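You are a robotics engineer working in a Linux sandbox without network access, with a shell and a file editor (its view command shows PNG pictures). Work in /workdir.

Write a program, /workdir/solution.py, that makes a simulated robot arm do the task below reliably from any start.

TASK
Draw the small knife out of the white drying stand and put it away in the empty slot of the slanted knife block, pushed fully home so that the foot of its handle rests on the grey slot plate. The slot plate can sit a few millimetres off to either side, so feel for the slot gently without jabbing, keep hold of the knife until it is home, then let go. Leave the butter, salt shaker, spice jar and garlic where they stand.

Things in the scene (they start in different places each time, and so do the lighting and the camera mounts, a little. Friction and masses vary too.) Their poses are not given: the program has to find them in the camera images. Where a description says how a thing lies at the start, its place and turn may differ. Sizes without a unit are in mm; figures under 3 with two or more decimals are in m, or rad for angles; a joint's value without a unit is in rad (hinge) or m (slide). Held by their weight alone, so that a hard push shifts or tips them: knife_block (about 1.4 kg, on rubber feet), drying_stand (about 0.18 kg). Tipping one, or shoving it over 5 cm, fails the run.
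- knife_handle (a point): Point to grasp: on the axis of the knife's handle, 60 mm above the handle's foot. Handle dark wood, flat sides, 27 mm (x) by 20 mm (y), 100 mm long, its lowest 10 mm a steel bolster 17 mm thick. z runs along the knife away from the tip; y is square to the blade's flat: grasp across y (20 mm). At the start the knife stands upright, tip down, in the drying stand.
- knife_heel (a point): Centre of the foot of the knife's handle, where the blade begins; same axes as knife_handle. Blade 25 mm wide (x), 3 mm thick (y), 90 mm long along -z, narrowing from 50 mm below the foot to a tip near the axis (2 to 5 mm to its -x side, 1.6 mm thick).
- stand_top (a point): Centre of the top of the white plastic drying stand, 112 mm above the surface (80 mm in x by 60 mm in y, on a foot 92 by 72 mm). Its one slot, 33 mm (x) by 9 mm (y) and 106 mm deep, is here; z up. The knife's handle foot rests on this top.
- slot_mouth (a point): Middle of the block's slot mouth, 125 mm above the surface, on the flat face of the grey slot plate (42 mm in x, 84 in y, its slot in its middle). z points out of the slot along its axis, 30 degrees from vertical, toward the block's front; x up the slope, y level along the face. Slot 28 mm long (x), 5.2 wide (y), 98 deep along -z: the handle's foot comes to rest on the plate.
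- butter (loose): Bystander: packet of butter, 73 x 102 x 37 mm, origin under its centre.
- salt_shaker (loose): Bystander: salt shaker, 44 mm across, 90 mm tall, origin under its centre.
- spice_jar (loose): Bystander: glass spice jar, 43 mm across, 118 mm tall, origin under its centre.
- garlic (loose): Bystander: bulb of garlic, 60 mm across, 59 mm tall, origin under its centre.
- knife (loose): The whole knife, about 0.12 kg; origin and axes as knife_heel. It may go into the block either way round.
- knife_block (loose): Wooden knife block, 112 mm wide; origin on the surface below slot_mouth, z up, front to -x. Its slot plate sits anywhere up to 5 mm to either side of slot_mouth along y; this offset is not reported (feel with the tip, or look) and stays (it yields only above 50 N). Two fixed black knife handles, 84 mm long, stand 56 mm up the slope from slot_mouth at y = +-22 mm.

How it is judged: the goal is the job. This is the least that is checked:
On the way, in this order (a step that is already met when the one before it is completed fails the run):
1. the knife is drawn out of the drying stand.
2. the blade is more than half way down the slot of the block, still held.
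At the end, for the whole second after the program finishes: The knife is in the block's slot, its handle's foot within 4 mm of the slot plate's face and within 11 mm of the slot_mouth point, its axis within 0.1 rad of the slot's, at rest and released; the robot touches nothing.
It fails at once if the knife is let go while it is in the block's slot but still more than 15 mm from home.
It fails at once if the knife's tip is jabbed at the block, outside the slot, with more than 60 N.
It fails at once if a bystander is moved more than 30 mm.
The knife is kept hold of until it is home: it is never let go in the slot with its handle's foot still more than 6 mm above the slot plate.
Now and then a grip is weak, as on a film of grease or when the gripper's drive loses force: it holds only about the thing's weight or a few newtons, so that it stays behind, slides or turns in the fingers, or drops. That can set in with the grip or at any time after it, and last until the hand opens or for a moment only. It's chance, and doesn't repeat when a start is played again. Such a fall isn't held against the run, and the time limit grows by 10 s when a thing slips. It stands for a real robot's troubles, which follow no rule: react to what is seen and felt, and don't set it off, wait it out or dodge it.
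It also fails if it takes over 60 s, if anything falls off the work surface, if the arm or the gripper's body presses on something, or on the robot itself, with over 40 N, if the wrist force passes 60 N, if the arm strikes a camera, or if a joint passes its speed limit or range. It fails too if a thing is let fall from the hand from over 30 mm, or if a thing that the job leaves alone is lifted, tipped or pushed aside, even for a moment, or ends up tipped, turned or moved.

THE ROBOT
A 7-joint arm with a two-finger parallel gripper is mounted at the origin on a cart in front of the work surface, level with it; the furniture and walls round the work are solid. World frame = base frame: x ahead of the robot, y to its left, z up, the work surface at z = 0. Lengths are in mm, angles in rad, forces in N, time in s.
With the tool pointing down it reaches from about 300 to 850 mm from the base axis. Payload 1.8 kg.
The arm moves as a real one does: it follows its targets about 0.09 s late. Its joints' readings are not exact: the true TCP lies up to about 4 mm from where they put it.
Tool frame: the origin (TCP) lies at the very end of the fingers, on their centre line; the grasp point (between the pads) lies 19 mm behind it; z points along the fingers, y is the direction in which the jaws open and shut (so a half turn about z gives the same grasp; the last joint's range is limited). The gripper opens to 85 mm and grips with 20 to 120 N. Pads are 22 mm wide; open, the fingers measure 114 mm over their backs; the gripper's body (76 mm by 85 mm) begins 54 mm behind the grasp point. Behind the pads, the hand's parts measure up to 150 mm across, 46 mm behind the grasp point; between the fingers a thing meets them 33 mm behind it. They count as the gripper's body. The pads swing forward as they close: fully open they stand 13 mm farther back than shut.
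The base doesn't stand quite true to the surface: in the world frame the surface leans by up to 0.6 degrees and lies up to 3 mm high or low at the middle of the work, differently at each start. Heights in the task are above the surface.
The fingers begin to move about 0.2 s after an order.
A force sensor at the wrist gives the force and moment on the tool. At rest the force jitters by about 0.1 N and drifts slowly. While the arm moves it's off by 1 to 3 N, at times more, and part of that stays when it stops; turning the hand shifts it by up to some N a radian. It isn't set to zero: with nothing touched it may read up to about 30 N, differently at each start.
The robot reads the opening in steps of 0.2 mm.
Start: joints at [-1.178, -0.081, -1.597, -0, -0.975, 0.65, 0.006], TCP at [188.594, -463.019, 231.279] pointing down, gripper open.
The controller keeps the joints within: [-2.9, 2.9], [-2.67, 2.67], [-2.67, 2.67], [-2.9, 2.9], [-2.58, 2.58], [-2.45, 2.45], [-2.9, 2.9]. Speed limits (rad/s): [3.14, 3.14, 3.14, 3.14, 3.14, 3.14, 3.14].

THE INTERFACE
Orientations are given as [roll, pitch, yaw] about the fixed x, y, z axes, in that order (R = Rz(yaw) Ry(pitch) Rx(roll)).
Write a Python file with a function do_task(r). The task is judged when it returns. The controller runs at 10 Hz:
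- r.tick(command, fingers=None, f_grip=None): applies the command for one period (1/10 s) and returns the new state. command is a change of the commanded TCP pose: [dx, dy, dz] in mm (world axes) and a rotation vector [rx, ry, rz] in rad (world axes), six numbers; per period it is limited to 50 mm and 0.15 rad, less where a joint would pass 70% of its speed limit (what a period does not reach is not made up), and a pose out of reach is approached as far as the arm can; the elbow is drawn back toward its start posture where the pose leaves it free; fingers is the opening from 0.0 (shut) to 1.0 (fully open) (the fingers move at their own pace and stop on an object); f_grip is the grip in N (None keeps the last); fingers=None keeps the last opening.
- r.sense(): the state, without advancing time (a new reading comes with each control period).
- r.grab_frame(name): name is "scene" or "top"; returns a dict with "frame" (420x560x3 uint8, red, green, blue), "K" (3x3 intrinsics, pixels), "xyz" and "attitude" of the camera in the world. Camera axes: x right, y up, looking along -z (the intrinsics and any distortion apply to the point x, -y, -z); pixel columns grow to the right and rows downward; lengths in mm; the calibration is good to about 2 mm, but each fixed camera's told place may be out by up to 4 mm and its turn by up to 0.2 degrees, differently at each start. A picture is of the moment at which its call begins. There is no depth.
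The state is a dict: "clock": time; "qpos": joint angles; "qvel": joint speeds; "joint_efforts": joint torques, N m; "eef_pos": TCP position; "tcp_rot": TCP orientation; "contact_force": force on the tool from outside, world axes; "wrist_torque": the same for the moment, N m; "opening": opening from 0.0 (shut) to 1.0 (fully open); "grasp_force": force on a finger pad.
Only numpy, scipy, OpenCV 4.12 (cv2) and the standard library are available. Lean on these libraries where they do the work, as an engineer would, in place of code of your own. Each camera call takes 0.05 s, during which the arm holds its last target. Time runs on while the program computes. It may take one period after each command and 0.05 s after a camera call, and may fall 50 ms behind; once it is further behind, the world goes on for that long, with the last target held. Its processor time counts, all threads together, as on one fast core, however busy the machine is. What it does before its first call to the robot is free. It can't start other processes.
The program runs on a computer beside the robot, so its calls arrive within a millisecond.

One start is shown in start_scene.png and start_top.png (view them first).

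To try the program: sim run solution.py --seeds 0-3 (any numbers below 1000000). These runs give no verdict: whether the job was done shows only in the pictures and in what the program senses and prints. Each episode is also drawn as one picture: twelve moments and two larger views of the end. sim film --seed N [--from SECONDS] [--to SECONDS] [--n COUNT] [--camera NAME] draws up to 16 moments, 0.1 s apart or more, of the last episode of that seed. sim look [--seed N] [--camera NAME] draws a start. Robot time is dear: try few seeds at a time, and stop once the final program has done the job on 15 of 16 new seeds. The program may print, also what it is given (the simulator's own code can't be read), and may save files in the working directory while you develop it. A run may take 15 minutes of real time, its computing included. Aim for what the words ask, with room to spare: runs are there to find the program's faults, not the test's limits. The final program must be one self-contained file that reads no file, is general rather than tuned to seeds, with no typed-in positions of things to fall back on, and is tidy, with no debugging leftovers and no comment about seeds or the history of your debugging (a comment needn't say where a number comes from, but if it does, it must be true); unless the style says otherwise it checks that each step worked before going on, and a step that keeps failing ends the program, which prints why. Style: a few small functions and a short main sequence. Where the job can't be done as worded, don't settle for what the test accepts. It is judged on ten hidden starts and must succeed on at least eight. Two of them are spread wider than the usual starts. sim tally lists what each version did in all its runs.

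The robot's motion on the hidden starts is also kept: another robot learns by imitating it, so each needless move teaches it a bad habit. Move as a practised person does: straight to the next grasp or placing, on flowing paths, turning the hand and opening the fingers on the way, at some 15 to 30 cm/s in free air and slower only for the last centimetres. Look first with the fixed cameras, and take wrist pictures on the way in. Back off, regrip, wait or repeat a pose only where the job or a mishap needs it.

View /workdir/start_scene.png

View /workdir/start_top.png

```bash
cd /workdir; ls -la; sim --help; sim run --help; sim look --help; sim film --help; nproc; python3 -c "import numpy, scipy, cv2; print(numpy.__version__, scipy.__version__)"
```

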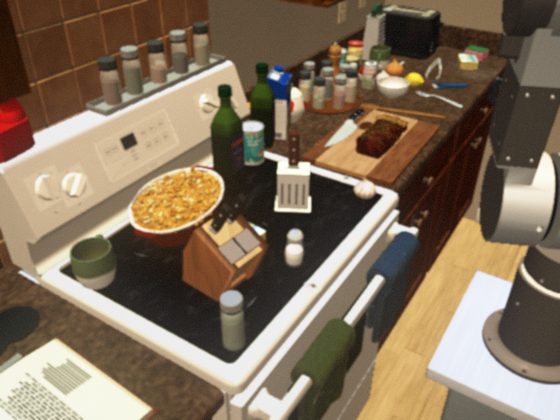

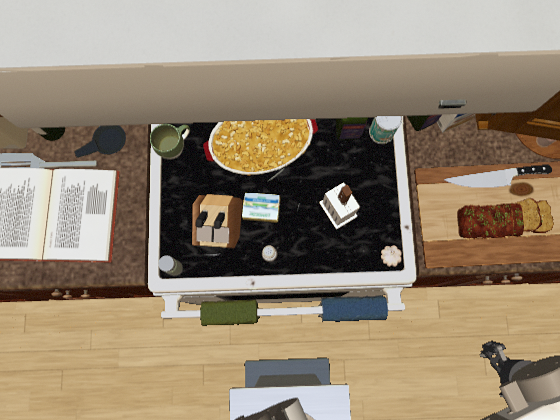

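```text
total 760
drwxr-xr-x  3 agent agent   4096 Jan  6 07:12 .
drwxr-xr-x 23 root  root    4096 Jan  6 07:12 ..
drwxr-xr-x  2 agent agent   4096 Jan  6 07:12 pics
-rw-r--r--  1 agent agent 407779 Jan  1  1970 start_scene.png
-rw-r--r--  1 agent agent 353304 Jan  1  1970 start_top.png
usage: sim [-h] {run,look,film,tally} ...

positional arguments:
  {run,look,film,tally}

options:
  -h, --help            show this help message and exit
usage: sim run [-h] [--seeds SEEDS] [--film] program

positional arguments:
  program

options:
  -h, --help     show this help message and exit
  --seeds SEEDS
  --film
usage: sim look [-h] [--seed SEED] [--camera CAMERA]

options:
  -h, --help       show this help message and exit
  --seed SEED
  --camera CAMERA
usage: sim film [-h] [--seed SEED] [--from START] [--to STOP] [--n N]
                [--camera CAMERA]

options:
  -h, --help       show this help message and exit
  --seed SEED
  --from START
  --to STOP
  --n N
  --camera CAMERA
4
2.3.5 1.16.1
```

```bash
cd /workdir; cat > grab.py <<'E'
import numpy as np, pickle, os, time
def do_task(r):
    d={n:[r.grab_frame(n) for _ in range(2)] for n in ("scene","top")}
    d['s']=r.sense()
    os.makedirs('data',exist_ok=True)
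    k=len(os.listdir('data'))
    pickle.dump(d,open('data/%03d.pkl'%k,'wb'))
    print(k,d['s'])
    for n in ("scene","top"): print({a:b for a,b in d[n][0].items() if a!='frame'})
E
time sim run grab.py --seeds 0-3; sim look --seed 5; ls pics data; sim tally
```

```text
seed 0: ran (1.5 s)
  peaks (forces smoothed over 0.04 s; joint_speed as a share of its limit): {'wrist_N': 0.12, 'joint_speed': 0.0}
  printed:
    2 {'clock': 0.2, 'qpos': array([-1.17773233e+00, -7.56314788e-02, -1.59715778e+00,  1.35388677e-03,
           -9.77487332e-01,  6.50526783e-01,  6.19810808e-03]), 'qvel': array([ 8.30269888e-04, -6.21623265e-04,  5.95455655e-04, -4.58766640e-05,
            1.43522858e-04,  1.33071616e-03, -5.09567071e-04]), 'joint_efforts': array([-9.92882290e-02, -3.37609506e+01,  4.70055959e+01, -1.73778671e+00,
            2.25959515e+00,  8.78297171e-03,  4.26454698e-02]), 'eef_pos': array([ 188.60642251, -461.412562  ,  228.27484027]), 'tcp_rot': array([-3.14028965,  0.00795594, -1.1838532 ]), 'contact_force': array([  4.86835507,   9.32377757, -15.65973566]), 'wrist_torque': array([ 0.30223853, -0.02966458,  0.09465939]), 'grasp_force': 0.0, 'opening': 0.9988992974238876}
    {'K': array([[537.01865935,   0.        , 276.98668964],
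           [  0.        , 537.01865935, 204.31036434],
           [  0.        ,   0.        ,   1.        ]]), 'xyz': array([ 47.72495577, 822.77260683, 755.75351724]), 'attitude': array([ 0.99372781,  0.0243414 , -2.60467664])}
    {'K': array([[514.04315171,   0.        , 281.5736261 ],
           [  0.        , 514.04315171, 212.77777327],
           [  0.        ,   0.        ,   1.        ]]), 'xyz': array([ 339.00993681,   17.16446102, 1414.67571908]), 'attitude': array([ 0.19373515,  0.00297027, -1.566799  ])}
seed 1: ran (1.5 s)
  peaks (forces smoothed over 0.04 s; joint_speed as a share of its limit): {'wrist_N': 0.82, 'joint_speed': 0.01}
  printed:
    0 {'clock': 0.2, 'qpos': array([-1.17784051e+00, -7.56346356e-02, -1.60929070e+00,  1.31823005e-03,
           -9.77402561e-01,  6.50464885e-01,  6.20081371e-03]), 'qvel': array([-1.64700693e-03,  1.43923612e-02, -2.30241006e-02,  1.78256603e-03,
           -7.35910811e-03,  5.56282324e-03,  3.85508954e-05]), 'joint_efforts': array([ 2.20185201e-01, -3.36501715e+01,  3.70311647e+01, -1.65649145e+00,
            2.09920368e+00,  4.97012275e-02,  1.79091359e-02]), 'eef_pos': array([ 186.63255851, -456.83229931,  221.96958847]), 'tcp_rot': array([-3.1403987 ,  0.0199386 , -1.18396735]), 'contact_force': array([ 1.59909102, -8.78192752, -4.40228266]), 'wrist_torque': array([ 0.03582356, -0.01121492,  0.01473433]), 'grasp_force': 0.0, 'opening': 0.9988992974238876}
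    {'K': array([[537.01865935,   0.        , 276.98668964],
           [  0.        , 537.01865935, 204.31036434],
           [  0.        ,   0.        ,   1.        ]]), 'xyz': array([ 69.1511826 , 845.1801544 , 756.70076193]), 'attitude': array([ 0.99022296, -0.00354122, -2.56224102])}
    {'K': array([[514.04315171,   0.        , 281.5736261 ],
           [  0.        , 514.04315171, 212.77777327],
           [  0.        ,   0.        ,   1.        ]]), 'xyz': array([ 352.68916531,   14.36475553, 1410.80004449]), 'attitude': array([ 0.16104631, -0.00554532, -1.58987712])}
seed 2: ran (1.5 s)
  peaks (forces smoothed over 0.04 s; joint_speed as a share of its limit): {'wrist_N': 0.13, 'joint_speed': 0.0}
  printed:
    3 {'clock': 0.2, 'qpos': array([-1.17770952e+00, -7.56333235e-02, -1.59715665e+00,  1.36911382e-03,
           -9.77487342e-01,  6.50530463e-01,  6.20010476e-03]), 'qvel': array([ 0.00092575, -0.00045872,  0.00096308, -0.00011215, -0.0011016 ,
            0.00062258, -0.00041426]), 'joint_efforts': array([-2.68083555e-01, -3.37081638e+01,  4.70576534e+01, -1.73744451e+00,
            2.29376200e+00, -6.97062775e-03,  5.68179694e-02]), 'eef_pos': array([ 188.62288887, -461.40517879,  228.27608949]), 'tcp_rot': array([-3.14027447,  0.00795675, -1.18383151]), 'contact_force': array([ -0.3722817 ,  -3.53007271, -13.75472628]), 'wrist_torque': array([ 0.08807069, -0.21846538,  0.04524565]), 'grasp_force': 0.0, 'opening': 0.9988992974238876}
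    {'K': array([[537.01865935,   0.        , 276.98668964],
           [  0.        , 537.01865935, 204.31036434],
           [  0.        ,   0.        ,   1.        ]]), 'xyz': array([ 42.23082162, 819.77519833, 763.1194878 ]), 'attitude': array([ 9.86794125e-01,  2.56091887e-03, -2.57177334e+00])}
    {'K': array([[514.04315171,   0.        , 281.5736261 ],
           [  0.        , 514.04315171, 212.77777327],
           [  0.        ,   0.        ,   1.        ]]), 'xyz': array([ 323.00814365,   -2.93245093, 1434.53442071]), 'attitude': array([ 0.18946354,  0.01471645, -1.59943972])}
seed 3: ran (1.5 s)
  peaks (forces smoothed over 0.04 s; joint_speed as a share of its limit): {'wrist_N': 0.13, 'joint_speed': 0.0}
  printed:
    1 {'clock': 0.2, 'qpos': array([-1.17767650e+00, -7.55752304e-02, -1.59715843e+00,  1.39183945e-03,
           -9.77457755e-01,  6.50476322e-01,  6.19981809e-03]), 'qvel': array([-3.43370731e-04, -1.01923682e-04,  9.70868082e-05, -4.25720265e-04,
           -1.03619442e-03, -4.85033863e-04, -3.66841553e-04]), 'joint_efforts': array([-3.41358126e-01, -3.41267069e+01,  4.70027568e+01, -1.84036525e+00,
            2.20263997e+00, -2.01130726e-02, -7.24372173e-02]), 'eef_pos': array([ 188.65677549, -461.41795653,  228.24790728]), 'tcp_rot': array([-3.14025161,  0.00793303, -1.18379702]), 'contact_force': array([4.31667731, 0.01825871, 0.59928413]), 'wrist_torque': array([ 0.00285882, -0.06533334,  0.03968156]), 'grasp_force': 0.0, 'opening': 0.9988992974238876}
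    {'K': array([[537.01865935,   0.        , 276.98668964],
           [  0.        , 537.01865935, 204.31036434],
           [  0.        ,   0.        ,   1.        ]]), 'xyz': array([ 44.92855572, 834.09114229, 757.85136744]), 'attitude': array([ 0.99820518, -0.00946677, -2.5580208 ])}
    {'K': array([[514.04315171,   0.        , 281.5736261 ],
           [  0.        , 514.04315171, 212.77777327],
           [  0.        ,   0.        ,   1.        ]]), 'xyz': array([ 326.834761  ,    2.36094559, 1426.1227893 ]), 'attitude': array([ 0.18617214,  0.00908036, -1.58311752])}
4 run
picture: /workdir/pics/look_1.png
data:
000.pkl
001.pkl
002.pkl
003.pkl

pics:
look_1.png
version 1, grab.py: 4 runs, on seeds 0-3; peak wrist force 1 N, highest fall 0 mm, largest shift of a thing to be left alone 1 mm
The program as it stands hasn't run.

real	0m6.549s
user	0m0.020s
sys	0m0.004s
```

View /workdir/pics/look_1.png

```bash
cd /workdir; cat > v.py <<'E'
import pickle,cv2,numpy as np,sys
rows=[]
for k in range(4):
    d=pickle.load(open('data/%03d.pkl'%k,'rb'))
    a=d['scene'][0]['frame'][100:360,100:420]; b=d['top'][0]['frame'][110:300,150:410]
    rows.append(np.hstack([cv2.resize(a,None,fx=3,fy=3,interpolation=cv2.INTER_CUBIC),cv2.resize(b,(1067,780),interpolation=cv2.INTER_CUBIC)]))
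cv2.imwrite('a.png',np.vstack(rows[:2])[...,::-1]);cv2.imwrite('b.png',np.vstack(rows[2:])[...,::-1])
d=pickle.load(open('data/000.pkl','rb'))
for n in ('scene','top'): print(np.std(d[n][0]['frame'].astype(float)-d[n][1]['frame']), d[n][0].keys())
E
python3 v.py
```

View /workdir/a.png

View /workdir/b.png

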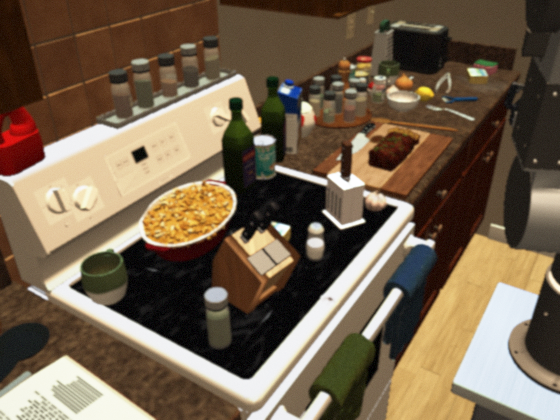

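```text
3.5124635245248212 dict_keys(['frame', 'K', 'xyz', 'attitude'])
3.183423608662213 dict_keys(['frame', 'K', 'xyz', 'attitude'])
```

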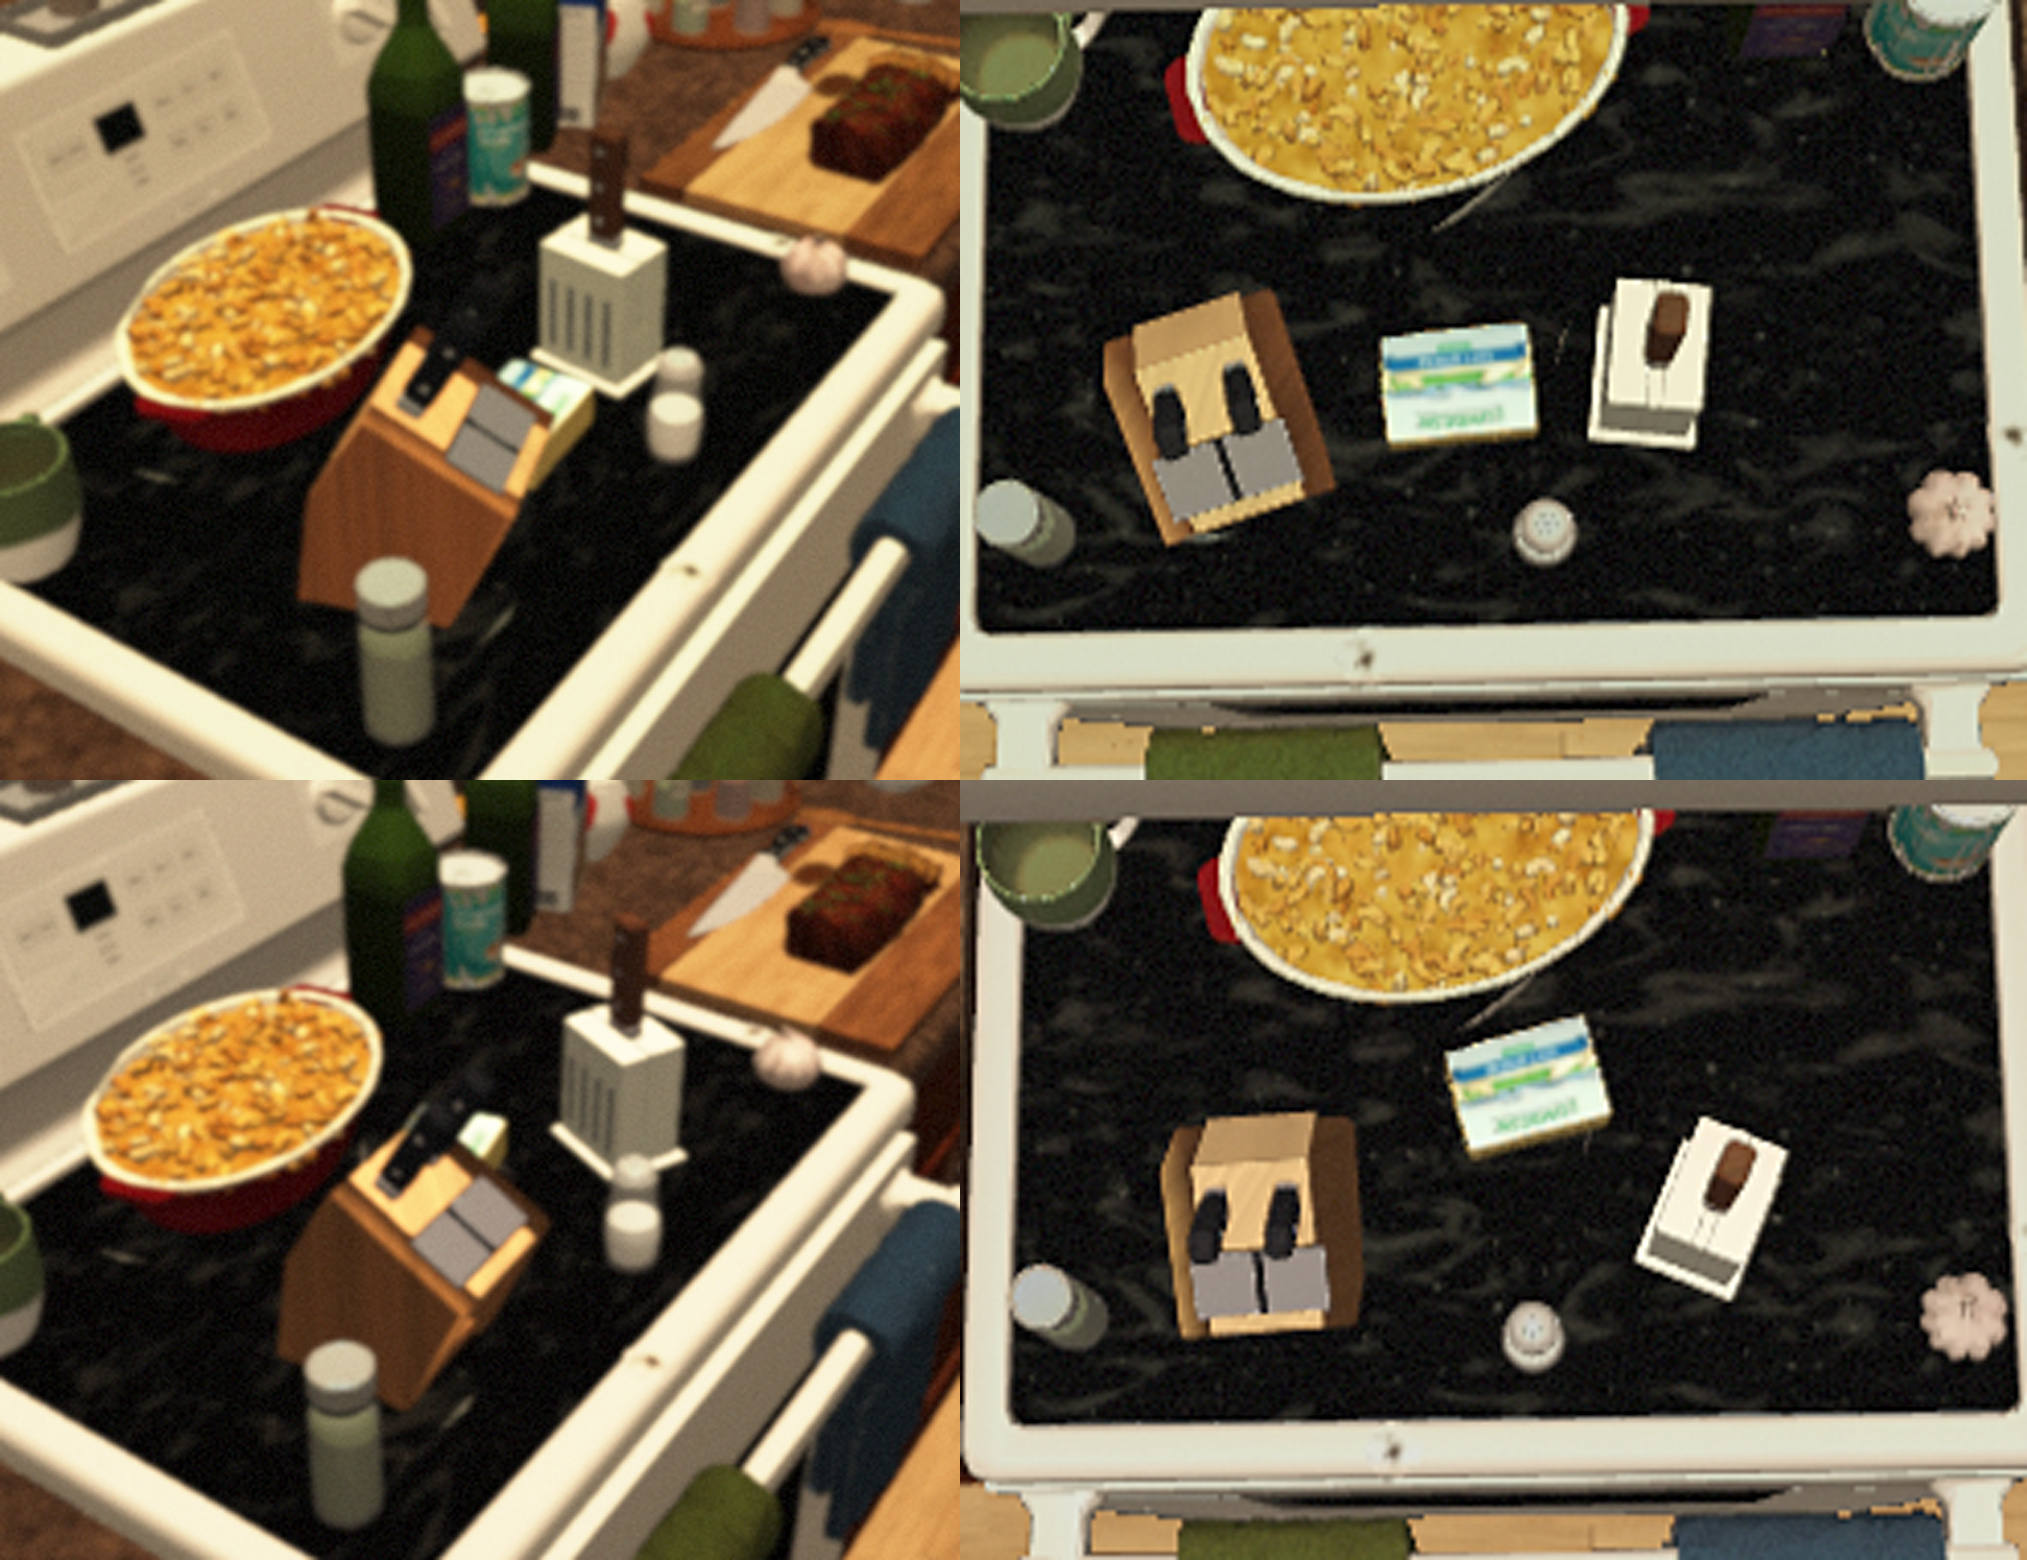

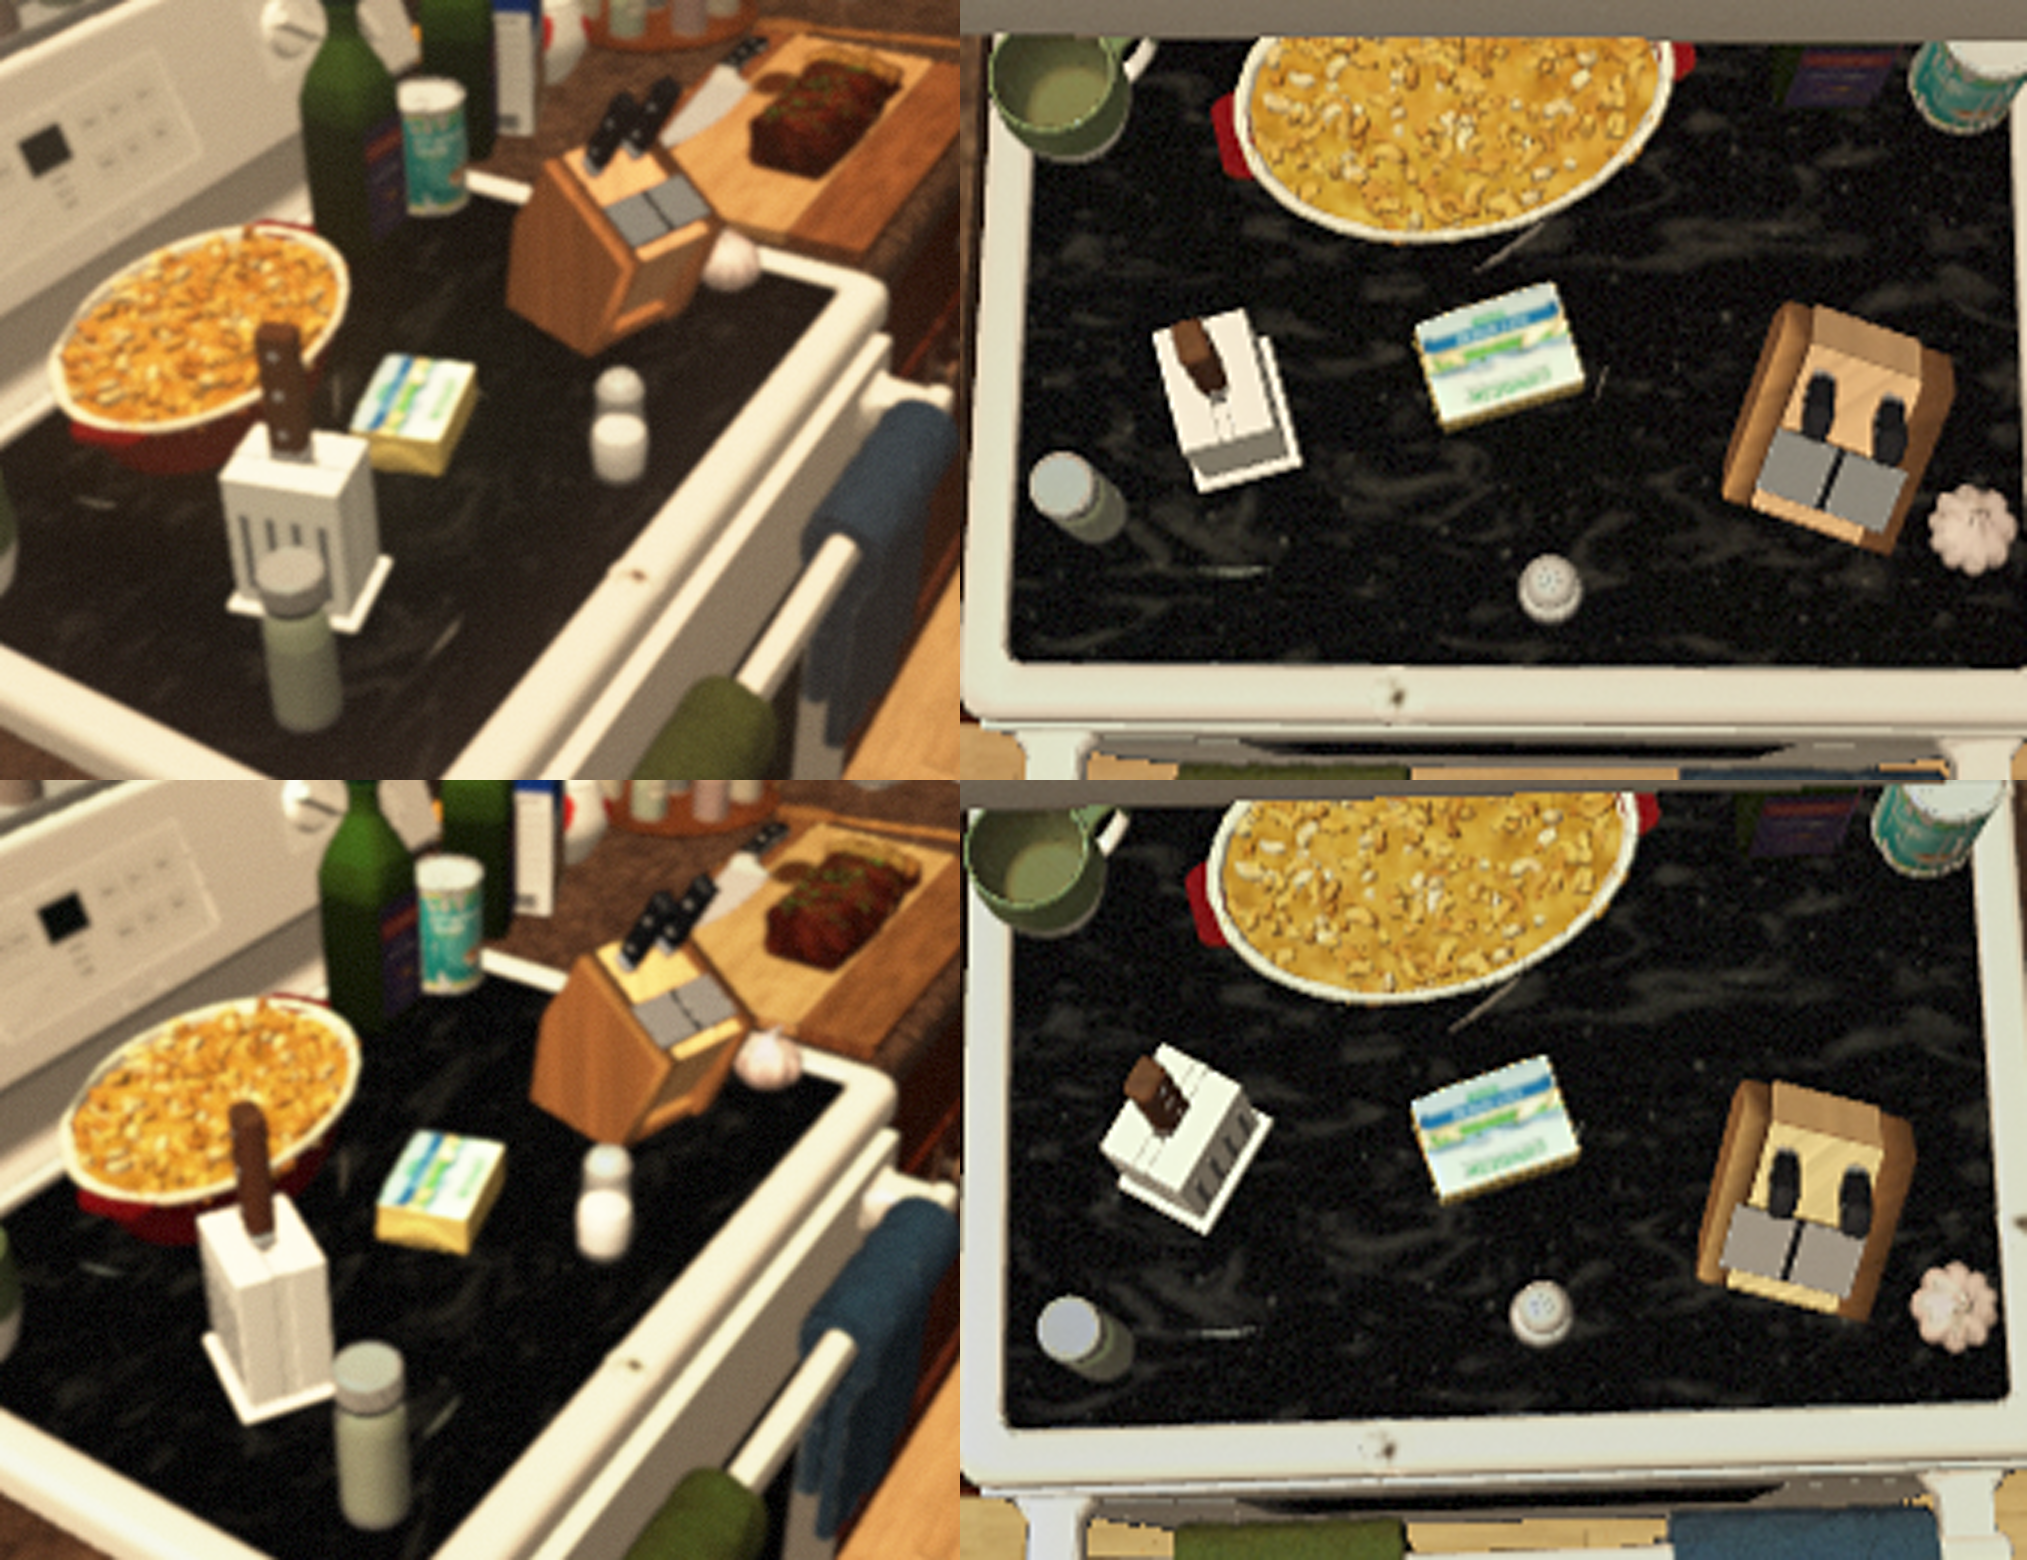

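```bash
cd /workdir; sim run grab.py --seeds 4-19 | grep -c ran; cat > v.py <<'E'
import pickle,cv2,numpy as np,sys
T=[];S=[]
for k in range(20):
    d=pickle.load(open('data/%03d.pkl'%k,'rb'))
    S.append(cv2.resize(d['scene'][0]['frame'][100:360,100:420],(400,325))); T.append(cv2.resize(d['top'][0]['frame'][110:300,140:420],(490,332),interpolation=cv2.INTER_CUBIC))
g=lambda L,n:np.vstack([np.hstack(L[i:i+n]) for i in range(0,len(L),n)])[...,::-1]
cv2.imwrite('a.png',g(T,4));cv2.imwrite('b.png',g(S,5))
E
python3 v.py
```

View /workdir/a.png

View /workdir/b.png

```text
16
```

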